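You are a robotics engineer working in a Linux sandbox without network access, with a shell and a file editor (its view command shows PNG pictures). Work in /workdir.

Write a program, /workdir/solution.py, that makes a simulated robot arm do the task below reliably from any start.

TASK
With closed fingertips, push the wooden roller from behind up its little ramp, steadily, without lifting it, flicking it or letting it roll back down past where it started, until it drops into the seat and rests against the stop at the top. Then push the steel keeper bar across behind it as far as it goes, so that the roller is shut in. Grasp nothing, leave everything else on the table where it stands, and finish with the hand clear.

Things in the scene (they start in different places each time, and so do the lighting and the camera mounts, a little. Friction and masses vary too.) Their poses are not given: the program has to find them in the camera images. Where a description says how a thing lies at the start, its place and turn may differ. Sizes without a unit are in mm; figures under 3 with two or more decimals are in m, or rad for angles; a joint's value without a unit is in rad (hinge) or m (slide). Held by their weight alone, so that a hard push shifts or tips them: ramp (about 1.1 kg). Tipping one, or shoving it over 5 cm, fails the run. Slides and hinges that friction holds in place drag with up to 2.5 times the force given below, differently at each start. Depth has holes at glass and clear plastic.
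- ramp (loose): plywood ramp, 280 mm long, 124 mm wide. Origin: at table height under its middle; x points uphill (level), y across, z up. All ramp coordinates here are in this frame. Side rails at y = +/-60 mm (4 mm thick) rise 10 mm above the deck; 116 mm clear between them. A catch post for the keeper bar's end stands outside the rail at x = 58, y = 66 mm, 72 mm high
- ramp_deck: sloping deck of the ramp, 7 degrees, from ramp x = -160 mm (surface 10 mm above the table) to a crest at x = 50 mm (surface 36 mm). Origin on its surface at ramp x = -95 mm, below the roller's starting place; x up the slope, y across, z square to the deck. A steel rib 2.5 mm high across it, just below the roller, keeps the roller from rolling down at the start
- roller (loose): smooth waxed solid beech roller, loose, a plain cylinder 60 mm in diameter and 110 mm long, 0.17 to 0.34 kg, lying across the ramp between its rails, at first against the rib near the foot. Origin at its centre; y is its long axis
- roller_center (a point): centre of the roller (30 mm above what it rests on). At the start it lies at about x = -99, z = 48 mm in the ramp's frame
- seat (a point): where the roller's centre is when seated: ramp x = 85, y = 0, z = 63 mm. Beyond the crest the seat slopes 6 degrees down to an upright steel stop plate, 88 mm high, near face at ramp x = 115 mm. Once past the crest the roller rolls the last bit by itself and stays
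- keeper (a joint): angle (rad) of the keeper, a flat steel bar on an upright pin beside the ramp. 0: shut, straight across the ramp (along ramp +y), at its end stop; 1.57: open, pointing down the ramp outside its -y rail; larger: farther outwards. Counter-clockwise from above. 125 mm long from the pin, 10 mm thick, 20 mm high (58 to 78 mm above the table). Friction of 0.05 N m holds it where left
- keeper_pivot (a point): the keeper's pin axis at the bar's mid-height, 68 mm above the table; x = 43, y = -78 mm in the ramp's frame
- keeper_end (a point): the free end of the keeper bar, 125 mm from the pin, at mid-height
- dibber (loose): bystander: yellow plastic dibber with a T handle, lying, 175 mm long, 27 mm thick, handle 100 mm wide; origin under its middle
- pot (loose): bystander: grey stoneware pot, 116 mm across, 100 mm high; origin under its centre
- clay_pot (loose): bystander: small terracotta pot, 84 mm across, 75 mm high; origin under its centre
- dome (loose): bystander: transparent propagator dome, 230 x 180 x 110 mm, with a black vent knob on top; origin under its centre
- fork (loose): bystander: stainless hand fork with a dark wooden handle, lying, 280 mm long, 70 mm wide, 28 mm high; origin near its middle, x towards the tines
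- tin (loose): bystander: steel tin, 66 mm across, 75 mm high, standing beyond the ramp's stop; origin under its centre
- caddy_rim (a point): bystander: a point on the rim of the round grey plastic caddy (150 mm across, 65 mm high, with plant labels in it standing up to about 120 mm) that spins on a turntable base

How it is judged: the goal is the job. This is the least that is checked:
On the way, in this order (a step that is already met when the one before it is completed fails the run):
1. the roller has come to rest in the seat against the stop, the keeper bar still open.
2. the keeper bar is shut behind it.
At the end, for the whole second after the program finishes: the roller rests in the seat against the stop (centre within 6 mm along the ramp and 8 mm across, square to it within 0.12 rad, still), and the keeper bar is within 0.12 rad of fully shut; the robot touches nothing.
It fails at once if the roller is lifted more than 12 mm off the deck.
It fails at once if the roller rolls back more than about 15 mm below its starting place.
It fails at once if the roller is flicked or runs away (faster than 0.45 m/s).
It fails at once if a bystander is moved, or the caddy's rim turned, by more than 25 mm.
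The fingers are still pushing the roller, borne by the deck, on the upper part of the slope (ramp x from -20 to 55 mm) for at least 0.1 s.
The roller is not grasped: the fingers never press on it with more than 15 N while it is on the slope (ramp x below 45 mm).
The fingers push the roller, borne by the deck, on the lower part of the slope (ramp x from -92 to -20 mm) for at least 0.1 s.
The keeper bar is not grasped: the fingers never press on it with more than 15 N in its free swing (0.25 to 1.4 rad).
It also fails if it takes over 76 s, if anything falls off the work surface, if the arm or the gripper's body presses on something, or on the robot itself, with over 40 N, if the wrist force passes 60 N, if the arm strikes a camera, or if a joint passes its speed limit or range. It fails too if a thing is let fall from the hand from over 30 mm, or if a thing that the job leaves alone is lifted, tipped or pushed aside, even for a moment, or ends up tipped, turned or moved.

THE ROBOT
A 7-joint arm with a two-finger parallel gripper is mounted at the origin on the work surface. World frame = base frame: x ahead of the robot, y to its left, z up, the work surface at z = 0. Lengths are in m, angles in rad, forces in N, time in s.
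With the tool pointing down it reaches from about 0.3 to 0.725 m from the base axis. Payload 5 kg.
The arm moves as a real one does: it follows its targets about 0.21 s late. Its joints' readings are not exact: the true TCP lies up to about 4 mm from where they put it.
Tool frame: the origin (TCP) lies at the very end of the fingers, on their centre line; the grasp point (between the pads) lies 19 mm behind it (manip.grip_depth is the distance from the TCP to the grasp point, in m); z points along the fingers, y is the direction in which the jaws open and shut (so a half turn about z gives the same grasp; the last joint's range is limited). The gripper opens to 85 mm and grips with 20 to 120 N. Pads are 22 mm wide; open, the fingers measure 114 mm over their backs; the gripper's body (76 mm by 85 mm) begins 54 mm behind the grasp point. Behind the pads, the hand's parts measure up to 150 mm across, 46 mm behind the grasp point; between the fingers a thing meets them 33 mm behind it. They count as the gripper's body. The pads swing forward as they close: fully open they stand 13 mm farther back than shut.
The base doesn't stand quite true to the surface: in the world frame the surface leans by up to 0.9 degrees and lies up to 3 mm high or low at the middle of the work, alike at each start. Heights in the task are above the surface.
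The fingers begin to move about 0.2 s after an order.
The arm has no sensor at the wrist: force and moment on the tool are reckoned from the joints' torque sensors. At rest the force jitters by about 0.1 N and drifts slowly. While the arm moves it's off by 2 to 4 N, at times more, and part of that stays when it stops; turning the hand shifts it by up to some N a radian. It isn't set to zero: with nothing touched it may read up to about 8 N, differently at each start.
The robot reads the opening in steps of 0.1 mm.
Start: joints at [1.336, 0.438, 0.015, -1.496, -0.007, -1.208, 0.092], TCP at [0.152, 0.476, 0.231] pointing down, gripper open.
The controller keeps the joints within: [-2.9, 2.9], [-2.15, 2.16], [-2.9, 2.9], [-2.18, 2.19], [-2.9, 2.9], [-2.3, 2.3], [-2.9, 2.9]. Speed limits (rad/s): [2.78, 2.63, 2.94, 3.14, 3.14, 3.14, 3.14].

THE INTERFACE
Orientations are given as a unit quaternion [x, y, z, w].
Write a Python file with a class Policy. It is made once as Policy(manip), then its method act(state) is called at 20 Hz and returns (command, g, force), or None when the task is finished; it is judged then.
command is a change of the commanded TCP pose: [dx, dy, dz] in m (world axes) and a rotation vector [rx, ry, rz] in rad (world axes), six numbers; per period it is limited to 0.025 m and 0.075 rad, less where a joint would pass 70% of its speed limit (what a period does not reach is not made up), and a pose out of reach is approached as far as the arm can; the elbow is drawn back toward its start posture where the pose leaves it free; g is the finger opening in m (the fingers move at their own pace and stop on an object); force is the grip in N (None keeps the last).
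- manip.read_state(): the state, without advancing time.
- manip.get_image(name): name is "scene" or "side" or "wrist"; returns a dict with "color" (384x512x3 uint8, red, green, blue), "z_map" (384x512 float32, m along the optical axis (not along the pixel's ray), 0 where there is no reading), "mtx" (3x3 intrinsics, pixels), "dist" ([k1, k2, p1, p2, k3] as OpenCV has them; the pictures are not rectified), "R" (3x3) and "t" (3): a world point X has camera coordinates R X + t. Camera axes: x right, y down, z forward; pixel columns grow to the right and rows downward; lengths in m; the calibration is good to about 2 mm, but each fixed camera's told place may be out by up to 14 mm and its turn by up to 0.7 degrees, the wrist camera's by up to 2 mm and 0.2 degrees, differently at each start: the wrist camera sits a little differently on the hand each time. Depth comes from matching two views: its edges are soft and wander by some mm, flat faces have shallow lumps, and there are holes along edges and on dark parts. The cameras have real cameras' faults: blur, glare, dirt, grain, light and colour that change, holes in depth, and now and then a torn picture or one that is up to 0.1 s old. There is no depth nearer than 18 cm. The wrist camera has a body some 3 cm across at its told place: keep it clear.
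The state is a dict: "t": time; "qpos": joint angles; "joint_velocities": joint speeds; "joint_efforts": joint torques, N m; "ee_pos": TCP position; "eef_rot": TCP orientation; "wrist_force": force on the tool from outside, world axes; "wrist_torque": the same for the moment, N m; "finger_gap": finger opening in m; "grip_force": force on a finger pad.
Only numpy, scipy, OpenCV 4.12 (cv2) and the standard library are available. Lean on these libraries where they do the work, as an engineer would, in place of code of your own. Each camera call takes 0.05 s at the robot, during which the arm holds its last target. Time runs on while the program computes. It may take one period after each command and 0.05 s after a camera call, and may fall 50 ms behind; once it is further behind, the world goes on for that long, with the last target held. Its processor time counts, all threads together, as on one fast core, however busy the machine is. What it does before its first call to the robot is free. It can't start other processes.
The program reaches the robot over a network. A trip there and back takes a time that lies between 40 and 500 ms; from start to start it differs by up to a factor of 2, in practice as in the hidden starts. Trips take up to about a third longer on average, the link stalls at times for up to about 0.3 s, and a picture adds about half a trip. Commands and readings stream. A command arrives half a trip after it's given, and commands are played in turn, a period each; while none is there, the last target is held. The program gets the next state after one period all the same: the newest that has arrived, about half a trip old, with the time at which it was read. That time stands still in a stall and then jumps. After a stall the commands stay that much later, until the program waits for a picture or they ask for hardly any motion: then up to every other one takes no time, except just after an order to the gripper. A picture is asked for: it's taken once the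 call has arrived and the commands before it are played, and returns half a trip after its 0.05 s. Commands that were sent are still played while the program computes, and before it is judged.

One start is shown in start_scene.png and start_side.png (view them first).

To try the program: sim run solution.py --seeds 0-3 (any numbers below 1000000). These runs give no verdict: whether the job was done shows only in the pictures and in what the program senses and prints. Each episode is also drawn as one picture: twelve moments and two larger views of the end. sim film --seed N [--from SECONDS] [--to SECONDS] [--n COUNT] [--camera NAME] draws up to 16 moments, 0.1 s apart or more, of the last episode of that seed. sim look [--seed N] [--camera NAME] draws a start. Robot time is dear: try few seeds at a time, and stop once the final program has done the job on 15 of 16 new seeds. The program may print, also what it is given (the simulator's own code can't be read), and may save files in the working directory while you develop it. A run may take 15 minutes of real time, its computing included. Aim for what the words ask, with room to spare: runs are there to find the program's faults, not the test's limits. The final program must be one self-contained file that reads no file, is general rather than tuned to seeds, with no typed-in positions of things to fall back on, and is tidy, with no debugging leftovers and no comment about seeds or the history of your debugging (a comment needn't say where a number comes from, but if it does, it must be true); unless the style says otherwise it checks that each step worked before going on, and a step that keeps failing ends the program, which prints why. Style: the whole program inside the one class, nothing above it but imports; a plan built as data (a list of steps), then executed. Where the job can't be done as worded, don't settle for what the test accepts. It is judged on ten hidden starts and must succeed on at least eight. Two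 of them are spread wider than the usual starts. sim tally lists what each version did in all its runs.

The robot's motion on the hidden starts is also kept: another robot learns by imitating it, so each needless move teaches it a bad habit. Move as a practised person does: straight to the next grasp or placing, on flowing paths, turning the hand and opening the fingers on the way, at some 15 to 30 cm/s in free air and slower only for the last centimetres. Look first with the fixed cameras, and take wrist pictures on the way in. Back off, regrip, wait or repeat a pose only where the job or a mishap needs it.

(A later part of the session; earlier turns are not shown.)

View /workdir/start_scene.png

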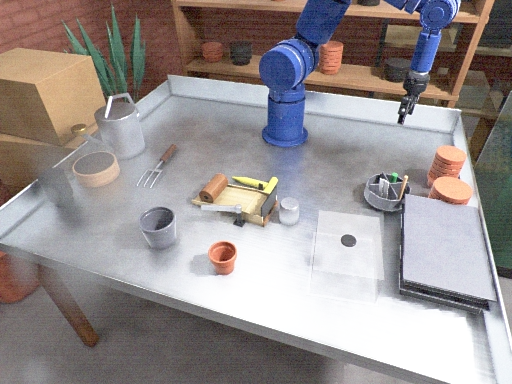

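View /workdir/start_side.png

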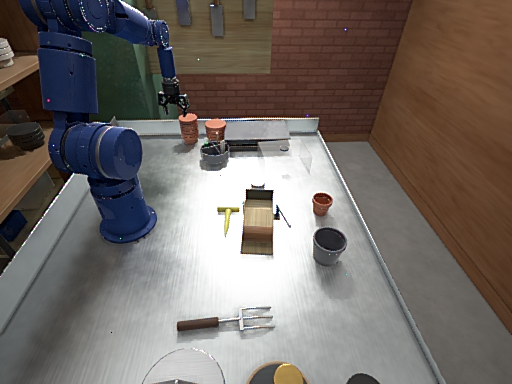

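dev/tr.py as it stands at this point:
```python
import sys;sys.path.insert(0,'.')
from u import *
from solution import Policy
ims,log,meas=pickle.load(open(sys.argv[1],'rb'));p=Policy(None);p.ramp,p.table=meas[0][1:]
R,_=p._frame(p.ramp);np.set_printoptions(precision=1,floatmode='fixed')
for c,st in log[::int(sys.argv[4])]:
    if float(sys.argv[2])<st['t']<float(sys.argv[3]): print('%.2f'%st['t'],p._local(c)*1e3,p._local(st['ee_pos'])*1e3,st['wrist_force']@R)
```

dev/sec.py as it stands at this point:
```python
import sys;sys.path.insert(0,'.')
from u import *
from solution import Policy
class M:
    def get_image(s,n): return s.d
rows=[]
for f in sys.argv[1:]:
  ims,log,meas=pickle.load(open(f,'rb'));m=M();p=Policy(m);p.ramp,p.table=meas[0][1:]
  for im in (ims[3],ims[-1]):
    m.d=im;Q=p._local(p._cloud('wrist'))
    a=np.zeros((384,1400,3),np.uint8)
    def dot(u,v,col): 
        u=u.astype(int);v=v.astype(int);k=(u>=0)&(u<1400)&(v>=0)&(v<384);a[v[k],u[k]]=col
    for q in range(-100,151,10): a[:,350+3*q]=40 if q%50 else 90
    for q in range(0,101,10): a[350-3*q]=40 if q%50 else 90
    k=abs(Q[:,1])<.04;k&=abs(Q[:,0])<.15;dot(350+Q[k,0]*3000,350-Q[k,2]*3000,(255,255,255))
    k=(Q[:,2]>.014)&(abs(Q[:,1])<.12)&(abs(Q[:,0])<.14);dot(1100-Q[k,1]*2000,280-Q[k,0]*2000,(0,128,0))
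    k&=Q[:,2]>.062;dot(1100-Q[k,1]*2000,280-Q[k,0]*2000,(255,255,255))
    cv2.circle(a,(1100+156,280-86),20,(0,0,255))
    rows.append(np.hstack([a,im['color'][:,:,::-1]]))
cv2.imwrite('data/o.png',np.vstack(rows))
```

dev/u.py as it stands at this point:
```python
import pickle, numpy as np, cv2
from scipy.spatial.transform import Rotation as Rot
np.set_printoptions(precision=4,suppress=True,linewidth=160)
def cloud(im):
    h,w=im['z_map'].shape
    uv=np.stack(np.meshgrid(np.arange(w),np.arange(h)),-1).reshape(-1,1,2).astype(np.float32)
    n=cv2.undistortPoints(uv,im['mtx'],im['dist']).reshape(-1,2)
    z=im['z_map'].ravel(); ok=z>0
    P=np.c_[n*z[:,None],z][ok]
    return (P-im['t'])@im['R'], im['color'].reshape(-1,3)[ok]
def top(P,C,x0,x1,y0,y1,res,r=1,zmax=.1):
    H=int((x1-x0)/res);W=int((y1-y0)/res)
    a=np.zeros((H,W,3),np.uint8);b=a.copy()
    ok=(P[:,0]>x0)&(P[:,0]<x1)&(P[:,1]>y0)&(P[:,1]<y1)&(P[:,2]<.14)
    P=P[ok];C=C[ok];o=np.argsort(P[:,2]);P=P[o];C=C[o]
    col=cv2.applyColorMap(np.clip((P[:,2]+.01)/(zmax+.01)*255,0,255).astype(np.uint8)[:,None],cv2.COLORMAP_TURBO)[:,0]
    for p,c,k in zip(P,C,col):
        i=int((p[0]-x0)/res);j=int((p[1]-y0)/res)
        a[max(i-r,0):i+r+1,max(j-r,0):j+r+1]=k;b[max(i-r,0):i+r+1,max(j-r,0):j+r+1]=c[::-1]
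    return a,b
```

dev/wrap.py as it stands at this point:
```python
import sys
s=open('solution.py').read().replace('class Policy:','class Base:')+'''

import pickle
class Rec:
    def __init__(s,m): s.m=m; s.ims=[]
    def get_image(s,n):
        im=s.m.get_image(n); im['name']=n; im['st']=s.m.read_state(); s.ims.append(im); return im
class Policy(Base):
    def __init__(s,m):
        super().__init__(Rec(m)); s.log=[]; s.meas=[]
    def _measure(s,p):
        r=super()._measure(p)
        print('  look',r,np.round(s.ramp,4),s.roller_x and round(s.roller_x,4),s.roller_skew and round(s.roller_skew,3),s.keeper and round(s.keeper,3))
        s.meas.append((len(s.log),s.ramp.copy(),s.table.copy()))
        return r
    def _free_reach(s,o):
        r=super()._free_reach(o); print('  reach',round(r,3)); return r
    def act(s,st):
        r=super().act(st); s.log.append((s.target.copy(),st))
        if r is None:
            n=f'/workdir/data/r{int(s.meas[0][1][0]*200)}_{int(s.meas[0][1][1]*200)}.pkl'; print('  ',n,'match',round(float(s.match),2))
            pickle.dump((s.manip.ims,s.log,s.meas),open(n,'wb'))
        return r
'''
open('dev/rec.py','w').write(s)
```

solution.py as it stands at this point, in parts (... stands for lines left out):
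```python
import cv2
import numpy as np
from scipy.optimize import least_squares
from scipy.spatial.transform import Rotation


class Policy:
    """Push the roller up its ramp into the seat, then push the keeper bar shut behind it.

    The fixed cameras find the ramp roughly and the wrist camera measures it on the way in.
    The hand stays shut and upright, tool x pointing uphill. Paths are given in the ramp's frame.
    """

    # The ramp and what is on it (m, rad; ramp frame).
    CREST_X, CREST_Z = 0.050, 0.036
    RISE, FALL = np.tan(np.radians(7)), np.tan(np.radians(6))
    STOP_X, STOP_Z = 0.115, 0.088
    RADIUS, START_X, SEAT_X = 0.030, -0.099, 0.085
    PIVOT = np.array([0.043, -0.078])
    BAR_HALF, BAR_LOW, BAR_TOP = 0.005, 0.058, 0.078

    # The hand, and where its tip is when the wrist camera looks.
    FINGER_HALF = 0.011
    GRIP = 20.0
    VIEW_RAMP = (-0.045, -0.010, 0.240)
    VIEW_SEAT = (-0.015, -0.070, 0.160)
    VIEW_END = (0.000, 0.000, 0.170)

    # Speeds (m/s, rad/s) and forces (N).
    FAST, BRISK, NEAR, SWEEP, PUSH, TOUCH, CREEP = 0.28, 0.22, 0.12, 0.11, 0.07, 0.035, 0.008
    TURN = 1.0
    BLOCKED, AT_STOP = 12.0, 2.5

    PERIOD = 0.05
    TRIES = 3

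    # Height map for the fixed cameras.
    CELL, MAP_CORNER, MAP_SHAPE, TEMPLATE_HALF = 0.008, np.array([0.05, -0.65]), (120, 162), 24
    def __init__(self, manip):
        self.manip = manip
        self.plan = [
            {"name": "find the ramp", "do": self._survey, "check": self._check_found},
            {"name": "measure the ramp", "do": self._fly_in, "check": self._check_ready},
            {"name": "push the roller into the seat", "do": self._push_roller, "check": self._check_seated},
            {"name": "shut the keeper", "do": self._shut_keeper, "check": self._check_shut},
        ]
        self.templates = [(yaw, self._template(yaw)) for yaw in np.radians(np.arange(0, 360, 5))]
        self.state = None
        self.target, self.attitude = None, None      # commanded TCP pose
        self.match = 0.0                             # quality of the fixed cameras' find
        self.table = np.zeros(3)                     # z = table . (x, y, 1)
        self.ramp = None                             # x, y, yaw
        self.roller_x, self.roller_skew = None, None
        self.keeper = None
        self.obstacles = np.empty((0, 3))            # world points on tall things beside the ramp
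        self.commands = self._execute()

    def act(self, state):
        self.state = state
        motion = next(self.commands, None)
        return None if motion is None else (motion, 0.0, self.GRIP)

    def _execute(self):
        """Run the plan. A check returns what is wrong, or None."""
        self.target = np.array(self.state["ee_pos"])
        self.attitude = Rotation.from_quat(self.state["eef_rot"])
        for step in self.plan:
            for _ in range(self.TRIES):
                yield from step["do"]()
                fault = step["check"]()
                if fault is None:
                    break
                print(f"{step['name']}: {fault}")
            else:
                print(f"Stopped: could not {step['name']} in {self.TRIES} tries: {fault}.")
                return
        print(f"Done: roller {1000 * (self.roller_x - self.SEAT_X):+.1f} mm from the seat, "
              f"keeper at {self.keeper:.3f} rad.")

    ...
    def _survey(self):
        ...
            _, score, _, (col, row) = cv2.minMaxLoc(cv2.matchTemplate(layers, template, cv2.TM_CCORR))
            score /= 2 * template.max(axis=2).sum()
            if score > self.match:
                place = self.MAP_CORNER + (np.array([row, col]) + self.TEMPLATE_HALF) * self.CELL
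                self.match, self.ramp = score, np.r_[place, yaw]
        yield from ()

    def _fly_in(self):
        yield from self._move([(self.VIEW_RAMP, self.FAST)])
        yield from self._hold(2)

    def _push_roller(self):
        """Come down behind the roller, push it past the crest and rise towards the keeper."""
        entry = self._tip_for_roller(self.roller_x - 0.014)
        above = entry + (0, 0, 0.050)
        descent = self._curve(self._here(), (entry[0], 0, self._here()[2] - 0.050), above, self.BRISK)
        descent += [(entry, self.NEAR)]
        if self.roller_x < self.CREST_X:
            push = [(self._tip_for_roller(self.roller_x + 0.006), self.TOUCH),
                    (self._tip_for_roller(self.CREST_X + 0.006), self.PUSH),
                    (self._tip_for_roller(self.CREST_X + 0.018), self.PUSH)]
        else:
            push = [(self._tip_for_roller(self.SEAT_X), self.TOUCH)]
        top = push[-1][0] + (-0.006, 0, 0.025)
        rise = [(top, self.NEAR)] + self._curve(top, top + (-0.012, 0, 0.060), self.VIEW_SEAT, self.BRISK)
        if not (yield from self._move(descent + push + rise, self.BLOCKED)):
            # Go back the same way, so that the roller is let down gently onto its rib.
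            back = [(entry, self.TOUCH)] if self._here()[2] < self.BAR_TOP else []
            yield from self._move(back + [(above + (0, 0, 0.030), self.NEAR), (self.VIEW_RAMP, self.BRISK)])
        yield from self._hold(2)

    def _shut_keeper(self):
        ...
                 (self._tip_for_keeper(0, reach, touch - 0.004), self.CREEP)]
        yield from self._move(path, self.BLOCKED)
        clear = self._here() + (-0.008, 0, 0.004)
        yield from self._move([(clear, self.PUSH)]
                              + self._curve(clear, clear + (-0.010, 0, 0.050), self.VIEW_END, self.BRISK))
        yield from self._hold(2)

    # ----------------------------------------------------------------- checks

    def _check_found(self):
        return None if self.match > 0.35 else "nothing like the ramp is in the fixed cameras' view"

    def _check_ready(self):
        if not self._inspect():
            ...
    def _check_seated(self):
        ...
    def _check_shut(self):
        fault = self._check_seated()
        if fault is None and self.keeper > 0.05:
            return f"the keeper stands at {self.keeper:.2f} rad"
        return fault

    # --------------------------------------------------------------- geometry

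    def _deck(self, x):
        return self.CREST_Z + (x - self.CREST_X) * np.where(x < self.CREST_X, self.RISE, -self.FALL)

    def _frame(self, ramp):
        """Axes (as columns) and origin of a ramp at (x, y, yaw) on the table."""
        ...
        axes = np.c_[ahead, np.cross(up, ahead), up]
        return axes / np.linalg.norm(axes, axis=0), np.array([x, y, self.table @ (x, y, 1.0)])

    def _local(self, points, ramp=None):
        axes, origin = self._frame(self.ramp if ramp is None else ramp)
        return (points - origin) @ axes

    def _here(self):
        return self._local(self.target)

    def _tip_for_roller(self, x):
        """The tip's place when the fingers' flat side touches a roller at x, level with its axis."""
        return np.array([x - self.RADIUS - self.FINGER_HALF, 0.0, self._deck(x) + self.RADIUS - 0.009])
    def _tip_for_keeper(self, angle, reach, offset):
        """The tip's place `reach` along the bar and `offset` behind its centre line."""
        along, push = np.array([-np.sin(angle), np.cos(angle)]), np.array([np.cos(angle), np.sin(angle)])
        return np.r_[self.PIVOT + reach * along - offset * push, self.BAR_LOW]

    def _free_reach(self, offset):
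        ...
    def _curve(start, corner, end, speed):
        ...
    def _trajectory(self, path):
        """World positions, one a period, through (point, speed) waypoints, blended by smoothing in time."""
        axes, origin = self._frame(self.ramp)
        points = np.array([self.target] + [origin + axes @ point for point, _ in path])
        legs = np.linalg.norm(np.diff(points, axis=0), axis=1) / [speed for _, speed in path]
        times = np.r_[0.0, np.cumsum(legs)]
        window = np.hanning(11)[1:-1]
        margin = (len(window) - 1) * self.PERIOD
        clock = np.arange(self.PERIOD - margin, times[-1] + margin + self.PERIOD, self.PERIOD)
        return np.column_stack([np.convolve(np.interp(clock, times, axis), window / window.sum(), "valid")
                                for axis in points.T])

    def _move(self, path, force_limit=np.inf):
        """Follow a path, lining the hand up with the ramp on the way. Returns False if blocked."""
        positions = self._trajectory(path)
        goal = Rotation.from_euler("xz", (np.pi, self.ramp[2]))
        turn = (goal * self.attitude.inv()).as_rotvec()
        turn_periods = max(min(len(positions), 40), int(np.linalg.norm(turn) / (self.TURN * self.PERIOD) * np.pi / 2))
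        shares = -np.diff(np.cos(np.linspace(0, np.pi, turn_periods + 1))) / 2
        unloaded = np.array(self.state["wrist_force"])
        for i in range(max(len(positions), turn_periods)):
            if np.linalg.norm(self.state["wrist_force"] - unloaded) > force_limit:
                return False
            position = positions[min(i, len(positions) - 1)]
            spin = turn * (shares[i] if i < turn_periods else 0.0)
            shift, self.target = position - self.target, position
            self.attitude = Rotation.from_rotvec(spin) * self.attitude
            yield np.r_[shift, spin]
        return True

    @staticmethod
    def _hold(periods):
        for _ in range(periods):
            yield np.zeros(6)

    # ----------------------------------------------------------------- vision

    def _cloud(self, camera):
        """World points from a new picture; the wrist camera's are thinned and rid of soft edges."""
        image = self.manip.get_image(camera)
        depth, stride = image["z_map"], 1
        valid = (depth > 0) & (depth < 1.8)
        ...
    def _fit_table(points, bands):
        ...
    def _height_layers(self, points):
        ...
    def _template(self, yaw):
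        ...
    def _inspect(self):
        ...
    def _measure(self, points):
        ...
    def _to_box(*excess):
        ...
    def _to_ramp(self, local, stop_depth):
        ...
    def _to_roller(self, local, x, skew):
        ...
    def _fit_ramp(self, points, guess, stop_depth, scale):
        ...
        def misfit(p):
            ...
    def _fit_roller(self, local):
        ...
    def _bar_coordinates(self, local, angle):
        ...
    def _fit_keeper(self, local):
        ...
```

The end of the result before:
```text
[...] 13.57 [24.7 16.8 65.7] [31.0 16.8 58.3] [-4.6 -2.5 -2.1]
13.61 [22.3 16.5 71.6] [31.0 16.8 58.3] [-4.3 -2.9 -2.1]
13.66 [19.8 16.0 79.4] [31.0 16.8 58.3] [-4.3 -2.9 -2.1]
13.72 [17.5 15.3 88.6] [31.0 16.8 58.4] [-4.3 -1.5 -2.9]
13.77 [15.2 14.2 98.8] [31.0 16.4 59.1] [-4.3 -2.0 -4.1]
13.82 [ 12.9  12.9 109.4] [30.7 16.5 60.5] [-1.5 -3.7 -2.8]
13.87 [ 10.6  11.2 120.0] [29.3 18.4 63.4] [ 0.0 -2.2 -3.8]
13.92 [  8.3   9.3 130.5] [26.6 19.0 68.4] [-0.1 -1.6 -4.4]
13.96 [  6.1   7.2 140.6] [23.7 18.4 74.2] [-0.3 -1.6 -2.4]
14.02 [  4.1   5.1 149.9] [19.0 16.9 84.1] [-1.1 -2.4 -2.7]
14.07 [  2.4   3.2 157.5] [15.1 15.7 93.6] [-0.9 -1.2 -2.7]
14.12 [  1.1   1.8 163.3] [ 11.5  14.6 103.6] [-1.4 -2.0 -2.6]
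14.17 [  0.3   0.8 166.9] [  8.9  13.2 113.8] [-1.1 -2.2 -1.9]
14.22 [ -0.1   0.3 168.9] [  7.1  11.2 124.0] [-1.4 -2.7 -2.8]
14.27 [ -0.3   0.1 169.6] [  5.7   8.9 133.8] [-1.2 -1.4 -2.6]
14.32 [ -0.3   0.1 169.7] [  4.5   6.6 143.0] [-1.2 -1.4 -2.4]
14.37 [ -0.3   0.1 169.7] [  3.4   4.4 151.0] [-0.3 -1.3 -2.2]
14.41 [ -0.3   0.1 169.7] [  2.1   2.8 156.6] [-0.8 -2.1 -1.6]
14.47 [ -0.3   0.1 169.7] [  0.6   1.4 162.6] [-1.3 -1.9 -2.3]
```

```bash
cd /workdir; python3 dev/tr.py data/r93_11.pkl 9.3 14.2 1; sim film --seed 2 --from 9.6 --to 14.1 --n 16 --camera wrist
```

```text
9.32 [-28.0 -87.5 154.2] [-14.0 -69.5 160.7] [-1.3  0.6 -5.2]
9.36 [-32.9 -94.2 149.8] [-14.4 -70.0 160.9] [-0.8  0.4 -4.5]
9.42 [ -37.7 -100.6  143.7] [-15.1 -71.2 160.9] [-1.3  1.1 -4.8]
9.47 [ -41.7 -106.0  136.0] [-16.2 -73.0 160.7] [-1.0  1.1 -4.6]
9.52 [ -44.7 -110.0  127.3] [-18.1 -76.0 160.0] [-1.4  1.2 -4.4]
9.57 [ -46.8 -112.9  117.9] [-20.8 -80.3 158.6] [-1.2  1.9 -3.7]
9.62 [ -48.1 -114.7  108.7] [-24.6 -85.4 156.2] [-0.2  1.0 -3.4]
9.62 [ -48.8 -115.6  100.1] [-24.6 -85.4 156.2] [-0.2  1.0 -3.4]
9.62 [ -49.2 -116.1   92.3] [-24.6 -85.4 156.2] [-0.2  1.0 -3.4]
9.77 [ -49.3 -116.3   85.4] [ -39.0 -100.3  139.8] [-1.5  0.2 -3.8]
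9.81 [ -49.3 -116.3   79.0] [ -42.2 -104.0  133.2] [-1.4  0.0 -4.6]
9.87 [ -49.3 -116.1   73.3] [ -45.8 -106.8  124.7] [-1.6 -0.5 -5.0]
9.92 [ -49.4 -115.6   68.2] [ -47.4 -109.1  118.6] [-2.5  0.3 -5.5]
9.97 [ -49.5 -114.5   64.1] [ -47.8 -112.1  113.2] [-2.3 -0.1 -4.0]
10.02 [ -49.7 -112.7   61.1] [ -47.4 -115.4  108.1] [-1.7  0.8 -4.0]
10.06 [ -50.1 -110.1   59.2] [ -46.9 -117.7  103.4] [-1.2 -0.3 -3.9]
10.12 [ -50.6 -106.7   58.3] [ -46.8 -118.7   95.8] [-1.6 -1.6 -4.9]
10.17 [ -51.2 -102.6   58.0] [ -47.1 -118.0   88.7] [-1.4 -0.7 -4.4]
10.22 [-51.9 -98.0  57.9] [ -47.5 -116.8   81.7] [-1.4 -0.7 -4.2]
10.27 [-52.6 -93.0  57.9] [ -48.0 -115.6   75.4] [-1.1 -0.7 -5.5]
10.32 [-53.2 -87.7  57.9] [ -48.4 -114.5   70.1] [-1.1 -1.2 -5.1]
10.36 [-53.5 -82.2  57.9] [ -48.9 -113.3   66.5] [-1.5 -0.9 -4.8]
10.41 [-53.6 -76.8  57.9] [ -49.5 -111.6   63.3] [-1.4 -0.9 -4.2]
10.47 [-53.3 -71.3  57.9] [ -50.7 -108.6   59.9] [-1.6 -0.5 -5.1]
10.52 [-52.7 -65.9  57.9] [ -51.8 -104.9   56.8] [-1.1 -2.1 -3.2]
10.57 [-51.9 -60.5  57.9] [ -52.4 -100.4   54.6] [-2.5 -2.9 -4.1]
10.62 [-50.7 -55.1  57.9] [-52.1 -95.4  53.5] [-2.0 -2.8 -4.5]
10.67 [-49.2 -49.9  57.9] [-52.1 -90.6  53.5] [-0.5 -3.2 -4.9]
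10.71 [-47.4 -44.7  57.9] [-52.2 -86.7  53.8] [ 0.3 -4.1 -6.4]
10.76 [-45.3 -39.6  57.9] [-52.4 -81.9  54.3] [-1.6 -3.3 -6.5]
10.82 [-43.0 -34.7  57.9] [-52.4 -76.0  54.7] [-1.9 -3.0 -6.4]
10.86 [-40.3 -29.9  57.9] [-52.2 -71.6  54.9] [-0.9 -2.3 -5.8]
10.92 [-37.4 -25.3  57.9] [-51.6 -65.4  55.0] [-1.6 -3.7 -6.0]
10.97 [-34.3 -20.8  57.9] [-50.7 -60.1  55.0] [-1.1 -3.5 -5.5]
11.02 [-30.9 -16.5  58.0] [-49.6 -54.8  55.0] [-2.1 -3.3 -5.3]
11.06 [-27.2 -12.5  58.0] [-48.4 -50.4  55.0] [-1.1 -3.3 -6.6]
11.11 [-23.3  -8.6  58.0] [-46.7 -45.2  55.2] [-1.3 -2.9 -5.1]
11.17 [-19.2  -5.0  58.0] [-44.4 -39.4  55.7] [-1.4 -2.9 -6.0]
11.22 [-14.9  -1.6  58.0] [-42.3 -34.7  56.4] [-1.9 -2.6 -5.4]
11.27 [-10.5   1.5  58.0] [-39.8 -30.2  57.1] [-1.8 -3.0 -5.6]
11.32 [-6.1  4.3 58.0] [-36.8 -25.8  57.6] [-3.9 -2.7 -5.3]
11.36 [-2.0  6.6 58.0] [-34.1 -22.2  58.0] [-2.7 -2.4 -5.9]
11.42 [ 1.6  8.5 58.0] [-29.9 -17.3  58.3] [-2.5 -2.7 -4.9]
11.47 [ 4.6 10.0 58.0] [-26.1 -13.3  58.4] [-3.2 -2.9 -5.3]
11.52 [ 7.0 11.1 58.0] [-22.1  -9.4  58.4] [-2.6 -3.2 -5.8]
11.57 [ 9.0 11.9 58.0] [-18.1  -5.8  58.5] [-2.6 -1.8 -5.8]
11.62 [10.8 12.5 58.0] [-14.0  -2.5  58.5] [-2.4 -2.2 -5.2]
11.67 [12.5 13.0 58.0] [-9.8  0.6 58.4] [-3.9 -3.4 -5.6]
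11.72 [14.1 13.6 58.0] [-5.8  3.3 58.4] [-3.3 -3.2 -4.8]
11.77 [15.8 14.1 58.0] [-1.9  5.7 58.4] [-3.0 -3.0 -4.3]
11.82 [17.4 14.6 58.0] [ 1.5  7.6 58.4] [-3.0 -2.7 -4.4]
11.87 [19.0 15.2 58.0] [ 4.4  9.2 58.4] [-2.8 -2.1 -4.8]
11.92 [20.3 15.6 58.0] [ 6.9 10.4 58.4] [-3.6 -2.3 -4.3]
11.96 [21.5 16.0 58.0] [ 8.6 11.2 58.3] [-3.1 -2.4 -4.5]
12.02 [22.4 16.3 58.0] [10.6 12.2 58.3] [-3.4 -2.7 -4.8]
12.07 [23.0 16.4 58.0] [12.1 13.0 58.3] [-3.5 -3.0 -5.3]
12.12 [23.6 16.5 58.0] [13.5 13.8 58.3] [-3.4 -2.2 -6.0]
12.17 [24.0 16.5 58.0] [15.0 14.5 58.2] [-3.1 -2.1 -5.6]
12.22 [24.4 16.5 58.0] [16.3 15.2 58.2] [-3.4 -2.4 -5.0]
12.27 [24.8 16.5 58.0] [17.7 15.9 58.2] [-3.6 -2.2 -5.4]
12.32 [25.2 16.5 58.0] [18.9 16.6 58.2] [-3.8 -2.1 -5.3]
12.37 [25.6 16.5 58.0] [20.2 16.7 58.3] [-3.2 -0.8 -6.0]
12.42 [26.0 16.5 58.0] [21.5 16.4 58.6] [-4.1 -0.0 -5.8]
12.47 [26.4 16.5 58.0] [22.7 15.9 59.0] [-3.8  0.5 -5.7]
12.52 [26.8 16.5 58.0] [23.7 15.4 59.3] [-3.7  0.1 -6.3]
12.57 [27.2 16.5 58.0] [24.4 15.0 59.5] [-3.7 -0.1 -6.6]
12.62 [27.6 16.5 58.0] [24.6 15.1 59.7] [-4.0 -0.5 -6.6]
12.66 [28.0 16.5 58.0] [24.9 15.2 59.9] [-4.3 -0.4 -6.4]
12.72 [28.4 16.5 58.0] [25.2 15.2 60.1] [-4.4 -0.2 -6.4]
12.77 [28.8 16.5 58.0] [25.6 15.2 60.2] [-4.2 -0.1 -6.5]
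12.82 [29.2 16.5 58.0] [25.9 15.2 60.3] [-4.5  0.2 -6.4]
12.87 [29.5 16.5 58.0] [26.3 15.3 60.4] [-4.5  0.3 -5.8]
12.92 [29.9 16.5 58.0] [26.5 15.2 60.3] [-4.5  0.4 -3.6]
12.96 [30.1 16.5 58.0] [26.5 15.2 60.1] [-4.1 -0.3 -3.5]
13.02 [30.3 16.5 58.0] [26.7 15.2 59.7] [-4.1 -0.3 -3.7]
13.06 [30.4 16.5 58.0] [26.8 15.3 59.4] [-3.8 -0.8 -4.0]
13.12 [30.4 16.5 58.0] [27.1 15.4 59.1] [-4.3 -0.9 -3.7]
13.17 [30.4 16.5 58.0] [27.6 15.6 59.0] [-7.2 -1.4  0.2]
13.22 [30.4 16.5 58.0] [28.2 15.8 58.9] [-7.5 -1.1  0.0]
13.27 [30.3 16.5 58.0] [28.9 16.0 58.8] [-7.3 -0.8  0.4]
13.32 [30.1 16.5 58.1] [29.5 16.1 58.7] [-7.0 -1.2  0.7]
13.36 [29.4 16.5 58.6] [29.9 16.2 58.7] [-7.0 -1.2  0.2]
13.42 [28.2 16.5 59.6] [30.3 16.3 58.7] [-7.7 -1.2  0.1]
13.47 [26.4 16.5 61.9] [30.5 16.4 58.6] [-7.4 -0.9  0.0]
13.52 [24.3 16.3 65.9] [30.4 16.4 58.6] [-6.4 -0.1 -1.0]
13.57 [21.9 16.1 71.8] [30.5 16.4 58.6] [-7.5 -0.6 -0.3]
13.62 [19.4 15.6 79.6] [30.5 16.4 58.6] [-7.2 -1.6 -0.3]
13.67 [17.1 14.8 88.9] [30.4 16.5 58.6] [-5.5 -2.6 -2.5]
13.72 [14.8 13.8 99.0] [30.2 17.1 58.6] [-2.5 -0.5 -5.2]
13.77 [ 12.5  12.4 109.6] [29.4 18.2 58.9] [-1.4 -1.3 -6.4]
13.82 [ 10.2  10.7 120.2] [28.3 19.2 60.6] [-1.1 -1.4 -6.2]
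13.87 [  8.0   8.8 130.7] [26.5 19.9 64.4] [-0.7 -0.8 -6.9]
13.92 [  5.8   6.7 140.9] [24.2 20.4 70.3] [-0.9 -1.4 -7.7]
13.97 [  3.7   4.6 150.1] [21.6 20.5 78.1] [-0.6  0.7 -7.3]
14.02 [  2.0   2.7 157.8] [19.6 19.6 87.3] [-2.7  0.3 -7.2]
14.07 [  0.8   1.3 163.5] [18.1 17.9 97.3] [-1.0 -0.2 -6.4]
14.11 [ -0.0   0.3 167.2] [ 16.9  16.3 105.9] [-1.3 -0.1 -6.1]
14.17 [ -0.5  -0.2 169.1] [ 15.1  13.9 117.9] [-1.2 -1.6 -5.9]
picture: /workdir/pics/part_0_2.png
```

View /workdir/pics/part_0_2.png

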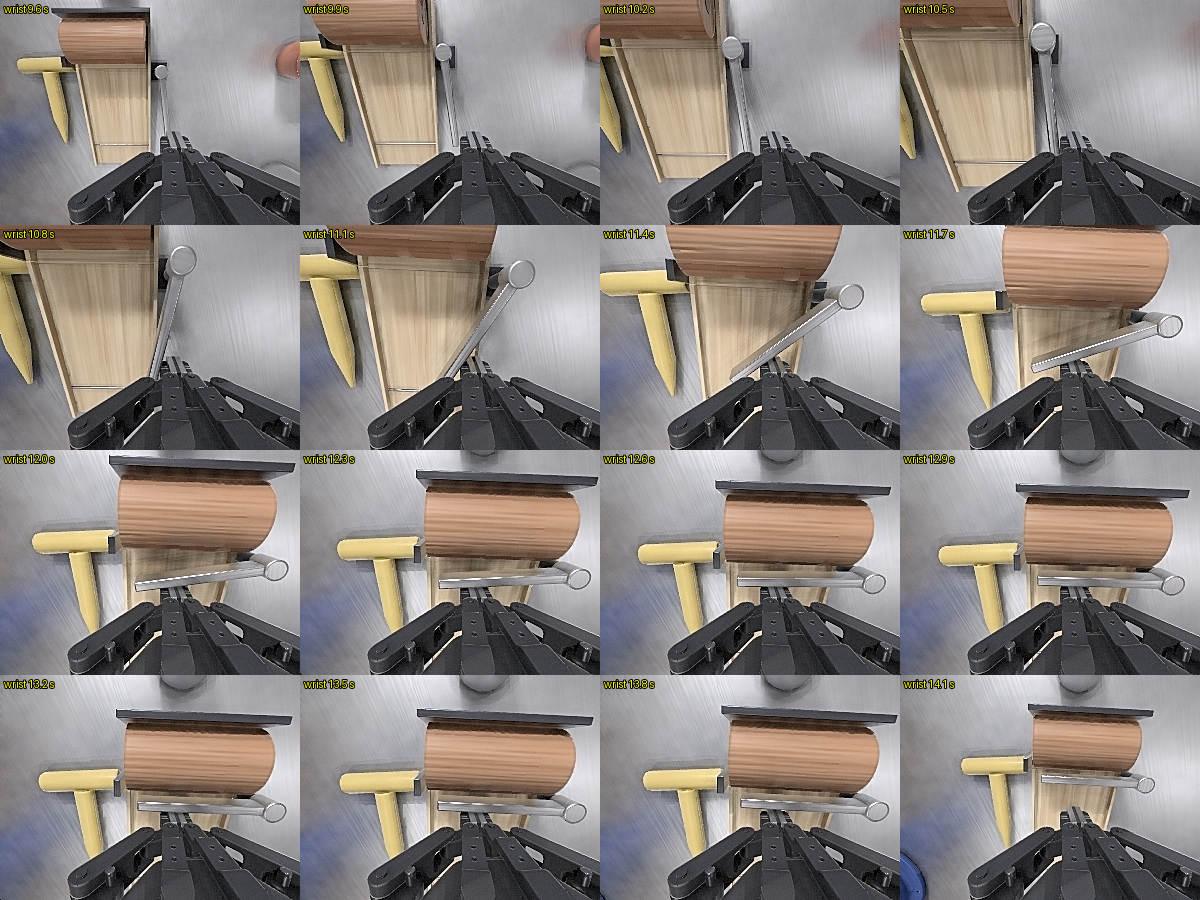

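```bash
cd /workdir; python3 dev/sec.py data/r93_11.pkl; python3 - <<'E'
import sys;sys.path.insert(0,'dev')
from u import *
ims,log,meas=pickle.load(open('data/r93_11.pkl','rb'))
for c,st in log[50::8]:
    R=Rot.from_quat(st['eef_rot']).as_matrix();print(round(st['t'],2),round(np.arctan2(R[1,0],R[0,0]),3),R[:,2],st['qpos'])
E
sim film --seed 2 --from 9.9 --to 11.4 --n 16 --camera wrist
```

View /workdir/data/o.png

```text
3.07 1.295 [ 0.0094 -0.0021 -1.    ] [ 0.2975  0.395  -0.2178 -1.5607  0.0865 -1.1865 -1.2298]
3.63 1.311 [ 0.0002  0.0022 -1.    ] [ 0.252   0.4074 -0.1847 -1.5422  0.0805 -1.1989 -1.258 ]
4.03 1.312 [-0.0042 -0.0006 -1.    ] [ 0.1563  0.4074 -0.1885 -1.6661  0.0835 -1.0802 -1.368 ]
4.42 1.287 [ 0.0021 -0.002  -1.    ] [ 0.051   0.471  -0.1939 -1.7966  0.1112 -0.8823 -1.4791]
4.73 1.271 [-0.0018 -0.0026 -1.    ] [ 0.0081  0.5637 -0.1722 -1.8609  0.1335 -0.7296 -1.5083]
5.23 1.255 [ 0.0012  0.0001 -1.    ] [-0.0057  0.6412 -0.1469 -1.8899  0.1517 -0.6199 -1.5024]
5.63 1.248 [-0.0006  0.0025 -1.    ] [ 0.0216  0.6484 -0.141  -1.8907  0.1521 -0.6136 -1.4629]
6.03 1.249 [-0.0003  0.0012 -1.    ] [ 0.0701  0.6484 -0.1368 -1.8775  0.1432 -0.6254 -1.4046]
6.42 1.25 [-0.0024  0.0009 -1.    ] [ 0.125   0.6484 -0.1318 -1.8578  0.1338 -0.6462 -1.3373]
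6.83 1.25 [ 0.0013  0.0014 -1.    ] [ 0.1788  0.6463 -0.1249 -1.833   0.1234 -0.6684 -1.2678]
7.22 1.25 [ 0.0051  0.0023 -1.    ] [ 0.2267  0.6463 -0.1165 -1.8046  0.1124 -0.6917 -1.2026]
7.63 1.25 [ 0.0006  0.0013 -1.    ] [ 0.2726  0.6573 -0.1057 -1.7702  0.0999 -0.7184 -1.1363]
8.03 1.252 [-0.0019  0.0009 -1.    ] [ 0.3103  0.6645 -0.0938 -1.7347  0.087  -0.7481 -1.0789]
8.43 1.255 [-0.0038 -0.0001 -1.    ] [ 0.2954  0.5913 -0.0923 -1.6896  0.0683 -0.8676 -1.08  ]
9.11 1.251 [ 0.0008  0.0013 -1.    ] [ 0.1469  0.5839 -0.0445 -1.4927  0.0295 -1.0647 -1.1548]
9.52 1.253 [ 0.002   0.0012 -1.    ] [ 0.1256  0.5926 -0.0341 -1.4771  0.0228 -1.0702 -1.1665]
9.92 1.245 [-0.0082  0.0011 -1.    ] [ 0.0367  0.691  -0.0082 -1.4321  0.0076 -1.0266 -1.2185]
10.32 1.252 [-0.001   0.0015 -1.    ] [ 0.0281  0.7604 -0.0001 -1.4648  0.0019 -0.9173 -1.2242]
10.71 1.256 [-0.0077  0.0027 -1.    ] [ 0.0426  0.7416 -0.0063 -1.5688  0.0097 -0.8389 -1.2242]
11.11 1.254 [-0.0055  0.002  -1.    ] [ 0.1006  0.6808 -0.0321 -1.6991  0.0325 -0.7675 -1.2013]
11.52 1.25 [ 0.0003  0.0011 -1.    ] [ 0.1967  0.6373 -0.0558 -1.7819  0.0517 -0.7233 -1.1365]
11.92 1.25 [ 0.0001  0.0012 -1.    ] [ 0.2761  0.6288 -0.0614 -1.7999  0.0568 -0.7142 -1.0665]
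12.32 1.247 [ 0.0001  0.0012 -1.    ] [ 0.3052  0.6287 -0.0614 -1.7999  0.0568 -0.7142 -1.0338]
12.72 1.244 [ 0.005   0.0027 -1.    ] [ 0.3147  0.6288 -0.0614 -1.7908  0.0569 -0.7182 -1.0215]
13.12 1.245 [ 0.0021 -0.0002 -1.    ] [ 0.3195  0.6335 -0.0611 -1.7854  0.0536 -0.7223 -1.0143]
13.52 1.248 [ 0.0006  0.001  -1.    ] [ 0.3218  0.6349 -0.0562 -1.7829  0.0514 -0.7244 -1.0098]
13.92 1.255 [-0.0122  0.0001 -0.9999] [ 0.3133  0.6099 -0.0558 -1.783   0.0511 -0.7618 -1.0242]
14.32 1.256 [-0.0021  0.0048 -1.    ] [ 0.2676  0.4852 -0.0558 -1.7106  0.0384 -0.9477 -1.0596]
picture: /workdir/pics/part_1_2.png
```

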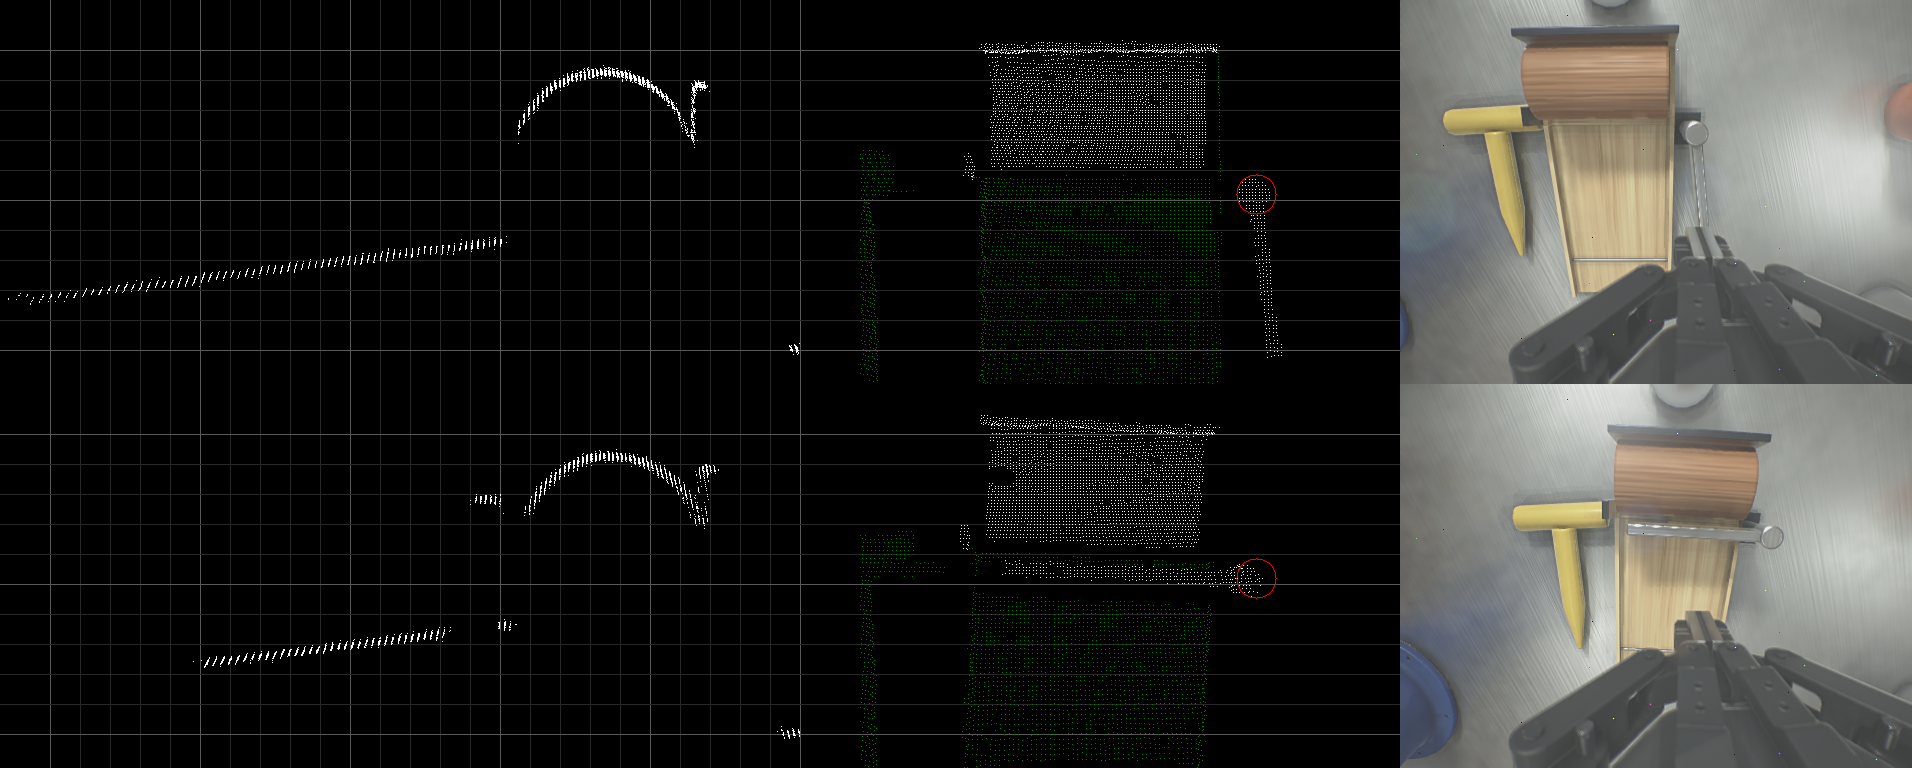

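View /workdir/pics/part_1_2.png

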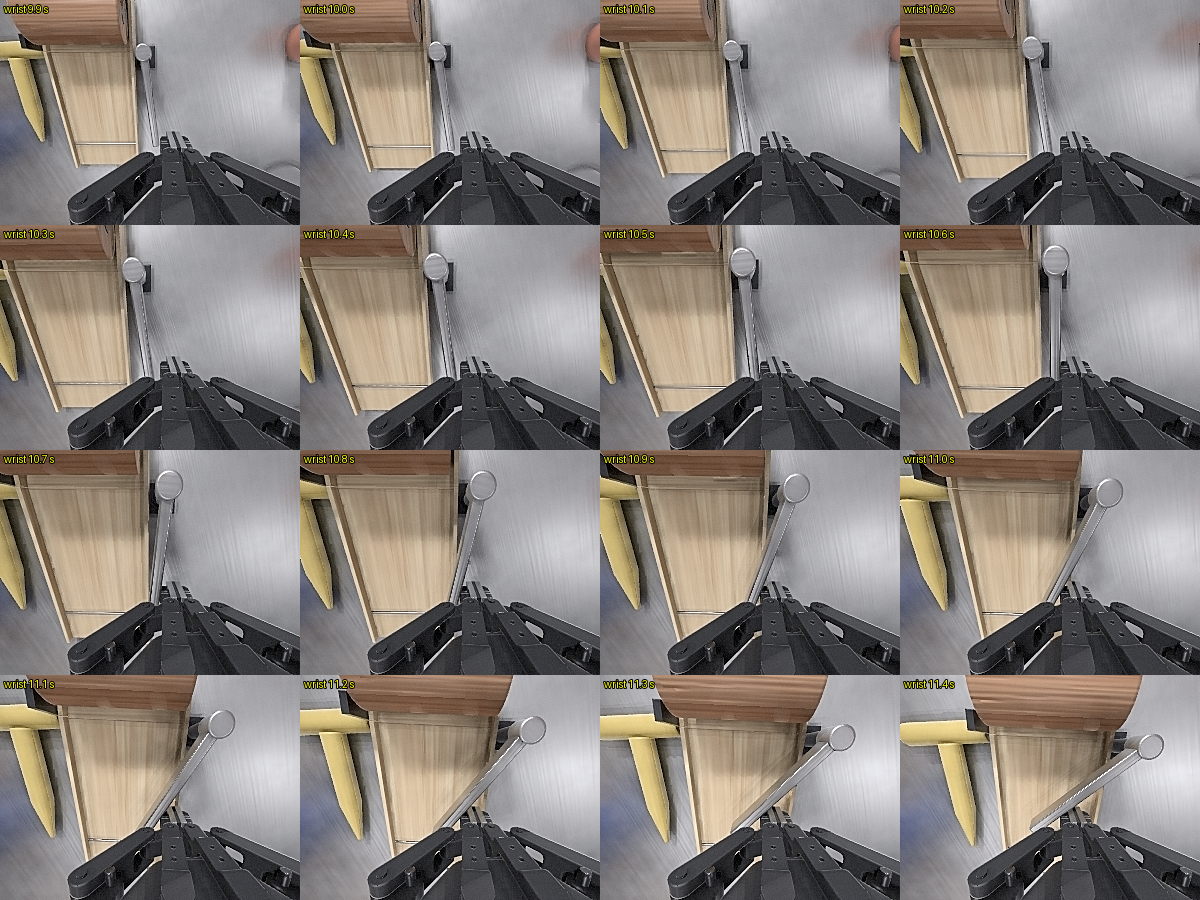

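```bash
cd /workdir; python3 - <<'E'
import sys;sys.path.insert(0,'dev')
from u import *
from scipy.optimize import least_squares
S=[st for f in ('r93_11','r117_23','r95_-5') for c,st in pickle.load(open(f'data/{f}.pkl','rb'))[1]][::5]
q=np.array([s['qpos'] for s in S]);P=np.array([s['ee_pos'] for s in S])
print(q.min(0),q.max(0),np.hypot(*P[:,:2].T).max())
r=np.hypot(*P[:,:2].T)
f=lambda p: np.hypot(r,P[:,2]+p[2])-np.sqrt(p[0]**2+p[1]**2+2*p[0]*p[1]*np.cos(q[:,3]+p[3]))
o=least_squares(f,[.4,.4,0,0]);print(o.x,abs(o.fun).max());i=r.argmax();print(q[i],P[i])
E
```

```text
[-0.1897  0.2061 -0.3059 -1.8907 -0.2622 -1.4598 -1.854 ] [ 1.3363  1.1052  0.2956 -0.6502  0.1521 -0.6136  0.0917] 0.7286418323137707
[ 0.4009  0.4009  0.0446 -0.0828] 0.010497889978442254
[ 0.1334  1.1013  0.2956 -0.651  -0.2622 -1.4097 -1.6293] [0.7187 0.1202 0.0871]
```

```bash
cd /workdir; python3 - <<'E'
s=open('solution.py').read()
def rep(a,b):
    global s
    assert s.count(a)==1,a
    s=s.replace(a,b)
def between(a,b,new):
    global s
    i=s.index(a);j=s.index(b,i);s=s[:i]+new+s[j:]
rep("0.07, 0.035, 0.008\n    TURN = 1.0\n    BLOCKED, AT_STOP = 12.0, 2.5","0.07, 0.035, 0.006\n    TURN = 0.7\n    BLOCKED, AT_STOP = 12.0, 1.8")
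rep("    GRIP = 20.0\n","    GRIP = 20.0\n    UPRIGHT_REACH, HAND_LENGTH = 0.725, 0.30\n")
rep("The hand stays shut and upright, tool x pointing uphill.","The hand is shut and points down, tool x uphill.")
rep("        self.state = None\n","        self.state = None\n        self.forces = []                             # wrist force, one reading a period\n")
rep("        self.state = state\n","        self.state = state\n        self.forces.append(np.array(state[\"wrist_force\"]))\n")
rep("            for _ in range(self.TRIES):\n                yield from step","            for self.attempt in range(self.TRIES):\n                yield from step")
rep("        self.commands = self._execute()","        self.attempt = 0\n        self.commands = self._execute()")
rep("            for self.attempt in range(self.TRIES):\n","            for attempt in range(self.TRIES):\n                self.attempt = attempt\n")
between("    def _fly_in","    def _push_roller",'''    def _fly_in(self):
        """Go over the ramp; a further try looks from a little aside, where the glare differs."""
        yield from self._move([(np.add(self.VIEW_RAMP, (0, -0.030 * self.attempt, 0.015 * self.attempt)), self.FAST)])
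        yield from self._settle()

''')
between("        if not (yield from self._move(descent","    # ----------------------------------------------------------------- checks",'''        if not (yield from self._move(descent + push + rise)):
            # Blocked. On the slope, go back the same way so that the roller is let down onto its rib.
            x, _, z = self._local(self.state["ee_pos"])
            back = [(entry, self.TOUCH)] if x > entry[0] + 0.010 and z < self.BAR_TOP else []
            start = entry if back else self._here()
            yield from self._move(back + [((*start[:2], 0.130), self.NEAR), (self.VIEW_RAMP, self.BRISK)],
                                  guarded=False)
        yield from self._settle()

    def _shut_keeper(self):
        """Come down outside the bar, sweep it round, feel for its end stop and lift away."""
        touch, gap = self.BAR_HALF + self.FINGER_HALF, 0.012
        reach = self._free_reach(touch + gap)
        entry = self._tip_for_keeper(self.keeper, reach, touch + gap)
        shut = self._tip_for_keeper(0.0, reach, touch)
        path = self._curve(self._here(), (*entry[:2], self._here()[2]), entry + (0, 0, 0.040), self.BRISK)
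        path += [(entry, self.NEAR), (self._tip_for_keeper(self.keeper, reach, touch), self.PUSH)]
        path += [(self._tip_for_keeper(angle, reach, touch), self.SWEEP if angle > 0.15 else self.TOUCH)
                 for angle in np.arange(self.keeper, 0.05, -0.04)]
        path += [(shut - (0.0025, 0, 0), self.TOUCH), (shut + (0.003, 0, 0), self.CREEP)]
        # Leaning the fingers outwards extends the arm's reach.
        beyond = np.linalg.norm(self._world(entry)[:2]) - self.UPRIGHT_REACH
        lean = np.clip(beyond / self.HAND_LENGTH, 0.0, 0.25)
        yield from self._move(path, lean, until=lambda: self._feels_stop(shut))
        # The arm runs late: take its lead back at once, or it would shove the ramp.
        yield self._command(self._world(self._here() - (0.003, 0, 0)))
        clear = self._here() + (-0.006, 0, 0.004)
        away = [(clear, self.PUSH)] + self._curve(clear, clear + (-0.008, 0, 0.050), self.VIEW_END, self.BRISK)
        yield from self._move(away, guarded=False)
        yield from self._settle()

''')
rep("self.keeper > 0.05:","self.keeper > 0.035:")
rep('''        return fault

    # ---''','''        return fault

    def _feels_stop(self, shut):
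        """Whether the tip is about where the bar is shut and the push has just risen."""
        push = -np.array(self.forces[-10:]) @ self._frame(self.ramp)[0][:, 0]
        there = self._local(self.state["ee_pos"])[0] > shut[0] - 0.003
        return there and push[-2:].mean() - np.median(push[:-3]) > self.AT_STOP

    # ---''')
rep("    def _here(self):",'''    def _world(self, point):
        axes, origin = self._frame(self.ramp)
        return origin + axes @ point

    def _here(self):''')
rep("offset * push, self.BAR_LOW]","offset * push, self.BAR_LOW + 0.002]")
rep('''        axes, origin = self._frame(self.ramp)
        points = np.array([self.target] + [origin + axes @ point for point, _ in path])''','''        points = np.array([self.target] + [self._world(point) for point, _ in path])''')
between("    def _move(","    # ----------------------------------------------------------------- vision",'''    def _move(self, path, lean=0.0, guarded=True, until=lambda: False):
        """Follow a path, lining the hand up with the ramp on the way. Returns False if cut short."""
        positions = self._trajectory(path)
        turn = (Rotation.from_euler("xz", (np.pi - lean, self.ramp[2])) * self.attitude.inv()).as_rotvec()
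        turning = max(10, int(np.pi / 2 * np.linalg.norm(turn) / (self.TURN * self.PERIOD)))
        shares = -np.diff(np.cos(np.linspace(0, np.pi, turning + 1))) / 2
        unloaded = self.forces[-1]
        for i in range(max(len(positions), turning)):
            if until() or (guarded and np.linalg.norm(self.forces[-1] - unloaded) > self.BLOCKED):
                return False
            yield self._command(positions[min(i, len(positions) - 1)], turn * (shares[i] if i < turning else 0.0))
        return True

    def _command(self, position, spin=(0.0, 0.0, 0.0)):
        shift, self.target = position - self.target, position
        self.attitude = Rotation.from_rotvec(spin) * self.attitude
        return np.r_[shift, spin]

    def _settle(self):
        """Let the arm catch up, for a sharp picture."""
        for _ in range(2):
            yield self._command(self.target)

''')
rep("self.FAST)])\n        yield from self._settle()","self.FAST)], guarded=False)\n        yield from self._settle()")
rep("        yield from self._move([(np.add(self.VIEW_RAMP, (0, -0.030 * self.attempt, 0.015 * self.attempt)), self.FAST)], guarded=False)","        view = self.VIEW_RAMP + self.attempt * np.array([0.0, -0.030, 0.015])\n        yield from self._move([(view, self.FAST)], guarded=False)")
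open('solution.py','w').write(s)
E
cat > dev/marg.py <<'E'
import sys;sys.path.insert(0,'.')
from u import *
import glob
from solution import Policy
class M:
    def get_image(s,n): return s.d[n]
m=M();p=Policy(m)
for f in sorted(glob.glob('data/[cr]*.pkl')):
    d=pickle.load(open(f,'rb'));m.d=d if isinstance(d,dict) else {'scene':d[0][0],'side':d[0][1]}
    L=sum(p._height_layers(p._cloud(n)) for n in ('scene','side'));R=[]
    for yaw,t in p.templates:
        _,v,_,(j,i)=cv2.minMaxLoc(cv2.matchTemplate(L,t,cv2.TM_CCORR));R.append((v/2/t.max(2).sum(),*(p.MAP_CORNER+(np.array([i,j])+24)*.008),yaw))
    R=np.array(R);b=R[R[:,0].argmax()];R=R[abs((R[:,3]-b[3]+np.pi)%(2*np.pi)-np.pi)>.6];print(f,b,R[R[:,0].argmax()])
E
python3 dev/marg.py; python3 dev/wrap.py; sim run dev/rec.py --seeds 2-5
```

```text
data/c0.pkl [0.683  0.586  0.11   1.9199] [0.4858 0.578  0.142  4.9742]
data/c1.pkl [0.6558 0.466  0.062  1.309 ] [0.4855 0.474  0.094  4.4506]
data/c2.pkl [ 0.7027  0.466  -0.034   1.2217] [ 0.582   0.482  -0.002   4.2761]
data/c3.pkl [ 0.7174  0.554  -0.018   1.6581] [0.5164 0.554  0.022  4.7124]
data/c4.pkl [0.6893 0.458  0.038  1.2217] [0.5497 0.466  0.07   4.3633]
data/c5.pkl [0.6613 0.458  0.054  1.4835] [0.5043 0.458  0.094  4.6251]
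data/c6.pkl [0.6918 0.57   0.038  1.3963] [0.4834 0.57   0.078  4.5379]
data/c7.pkl [0.7162 0.578  0.118  1.3963] [0.5124 0.586  0.15   4.4506]
data/r117_23.pkl [0.683  0.586  0.11   1.9199] [0.4858 0.578  0.142  4.9742]
data/r93_11.pkl [0.6558 0.466  0.062  1.309 ] [0.4855 0.474  0.094  4.4506]
data/r95_-5.pkl [ 0.7027  0.466  -0.034   1.2217] [ 0.582   0.482  -0.002   4.2761]
seed 2: ran (15.73 s, 0.19 s of it while the program computed)
  peaks (forces smoothed over 0.04 s; joint_speed as a share of its limit): {'wrist_N': 6.49, 'joint_speed': 0.25}
  printed:
      look True [0.4683 0.0565 1.2529] -0.0995 -0.004 1.674
      look True [0.4683 0.0558 1.2479] 0.0849 0.005 1.677
      reach 0.095
      look True [0.4636 0.0597 1.2111] 0.0847 -0.002 -0.004
    Done: roller -0.3 mm from the seat, keeper at -0.004 rad.
       /workdir/data/r93_11.pkl match 0.66
seed 3: ran (16.11 s, 0.25 s of it while the program computed)
  peaks (forces smoothed over 0.04 s; joint_speed as a share of its limit): {'wrist_N': 3.59, 'joint_speed': 0.37}
  printed:
      look True [ 0.5483 -0.0107  1.6448] -0.0994 -0.001 1.839
      look True [ 0.5482 -0.0108  1.6464] 0.0848 0.0 1.846
      reach 0.085
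      look True [ 0.5464 -0.0067  1.642 ] 0.0847 -0.008 -0.003
    Done: roller -0.3 mm from the seat, keeper at -0.003 rad.
       /workdir/data/r109_-2.pkl match 0.72
seed 4: ran (15.48 s, 0.24 s of it while the program computed)
  peaks (forces smoothed over 0.04 s; joint_speed as a share of its limit): {'wrist_N': 5.91, 'joint_speed': 0.26}
  printed:
      look True [0.4696 0.0535 1.2514] -0.0998 0.003 1.885
      look True [0.4693 0.0529 1.2395] 0.0845 0.009 1.907
      reach 0.095
      look True [0.4691 0.0551 1.247 ] 0.0842 -0.007 0.001
    Done: roller -0.8 mm from the seat, keeper at 0.001 rad.
       /workdir/data/r93_10.pkl match 0.69
seed 5: ran (15.54 s, 0.24 s of it while the program computed)
  peaks (forces smoothed over 0.04 s; joint_speed as a share of its limit): {'wrist_N': 3.92, 'joint_speed': 0.23}
  printed:
      look True [0.5748 0.055  1.4108] -0.0992 -0.003 1.597
      look True [0.5751 0.0543 1.4026] 0.0851 0.006 1.597
      reach 0.095
      look True [0.574  0.0568 1.4105] 0.0847 -0.006 -0.007
    Done: roller -0.3 mm from the seat, keeper at -0.007 rad.
       /workdir/data/r114_11.pkl match 0.69
seed 2 drawn, picture: /workdir/pics/film_20_2.png
seed 3 drawn, picture: /workdir/pics/film_20_3.png
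seed 4 drawn, picture: /workdir/pics/film_20_4.png
seed 5 drawn, picture: /workdir/pics/film_20_5.png
4 run
```

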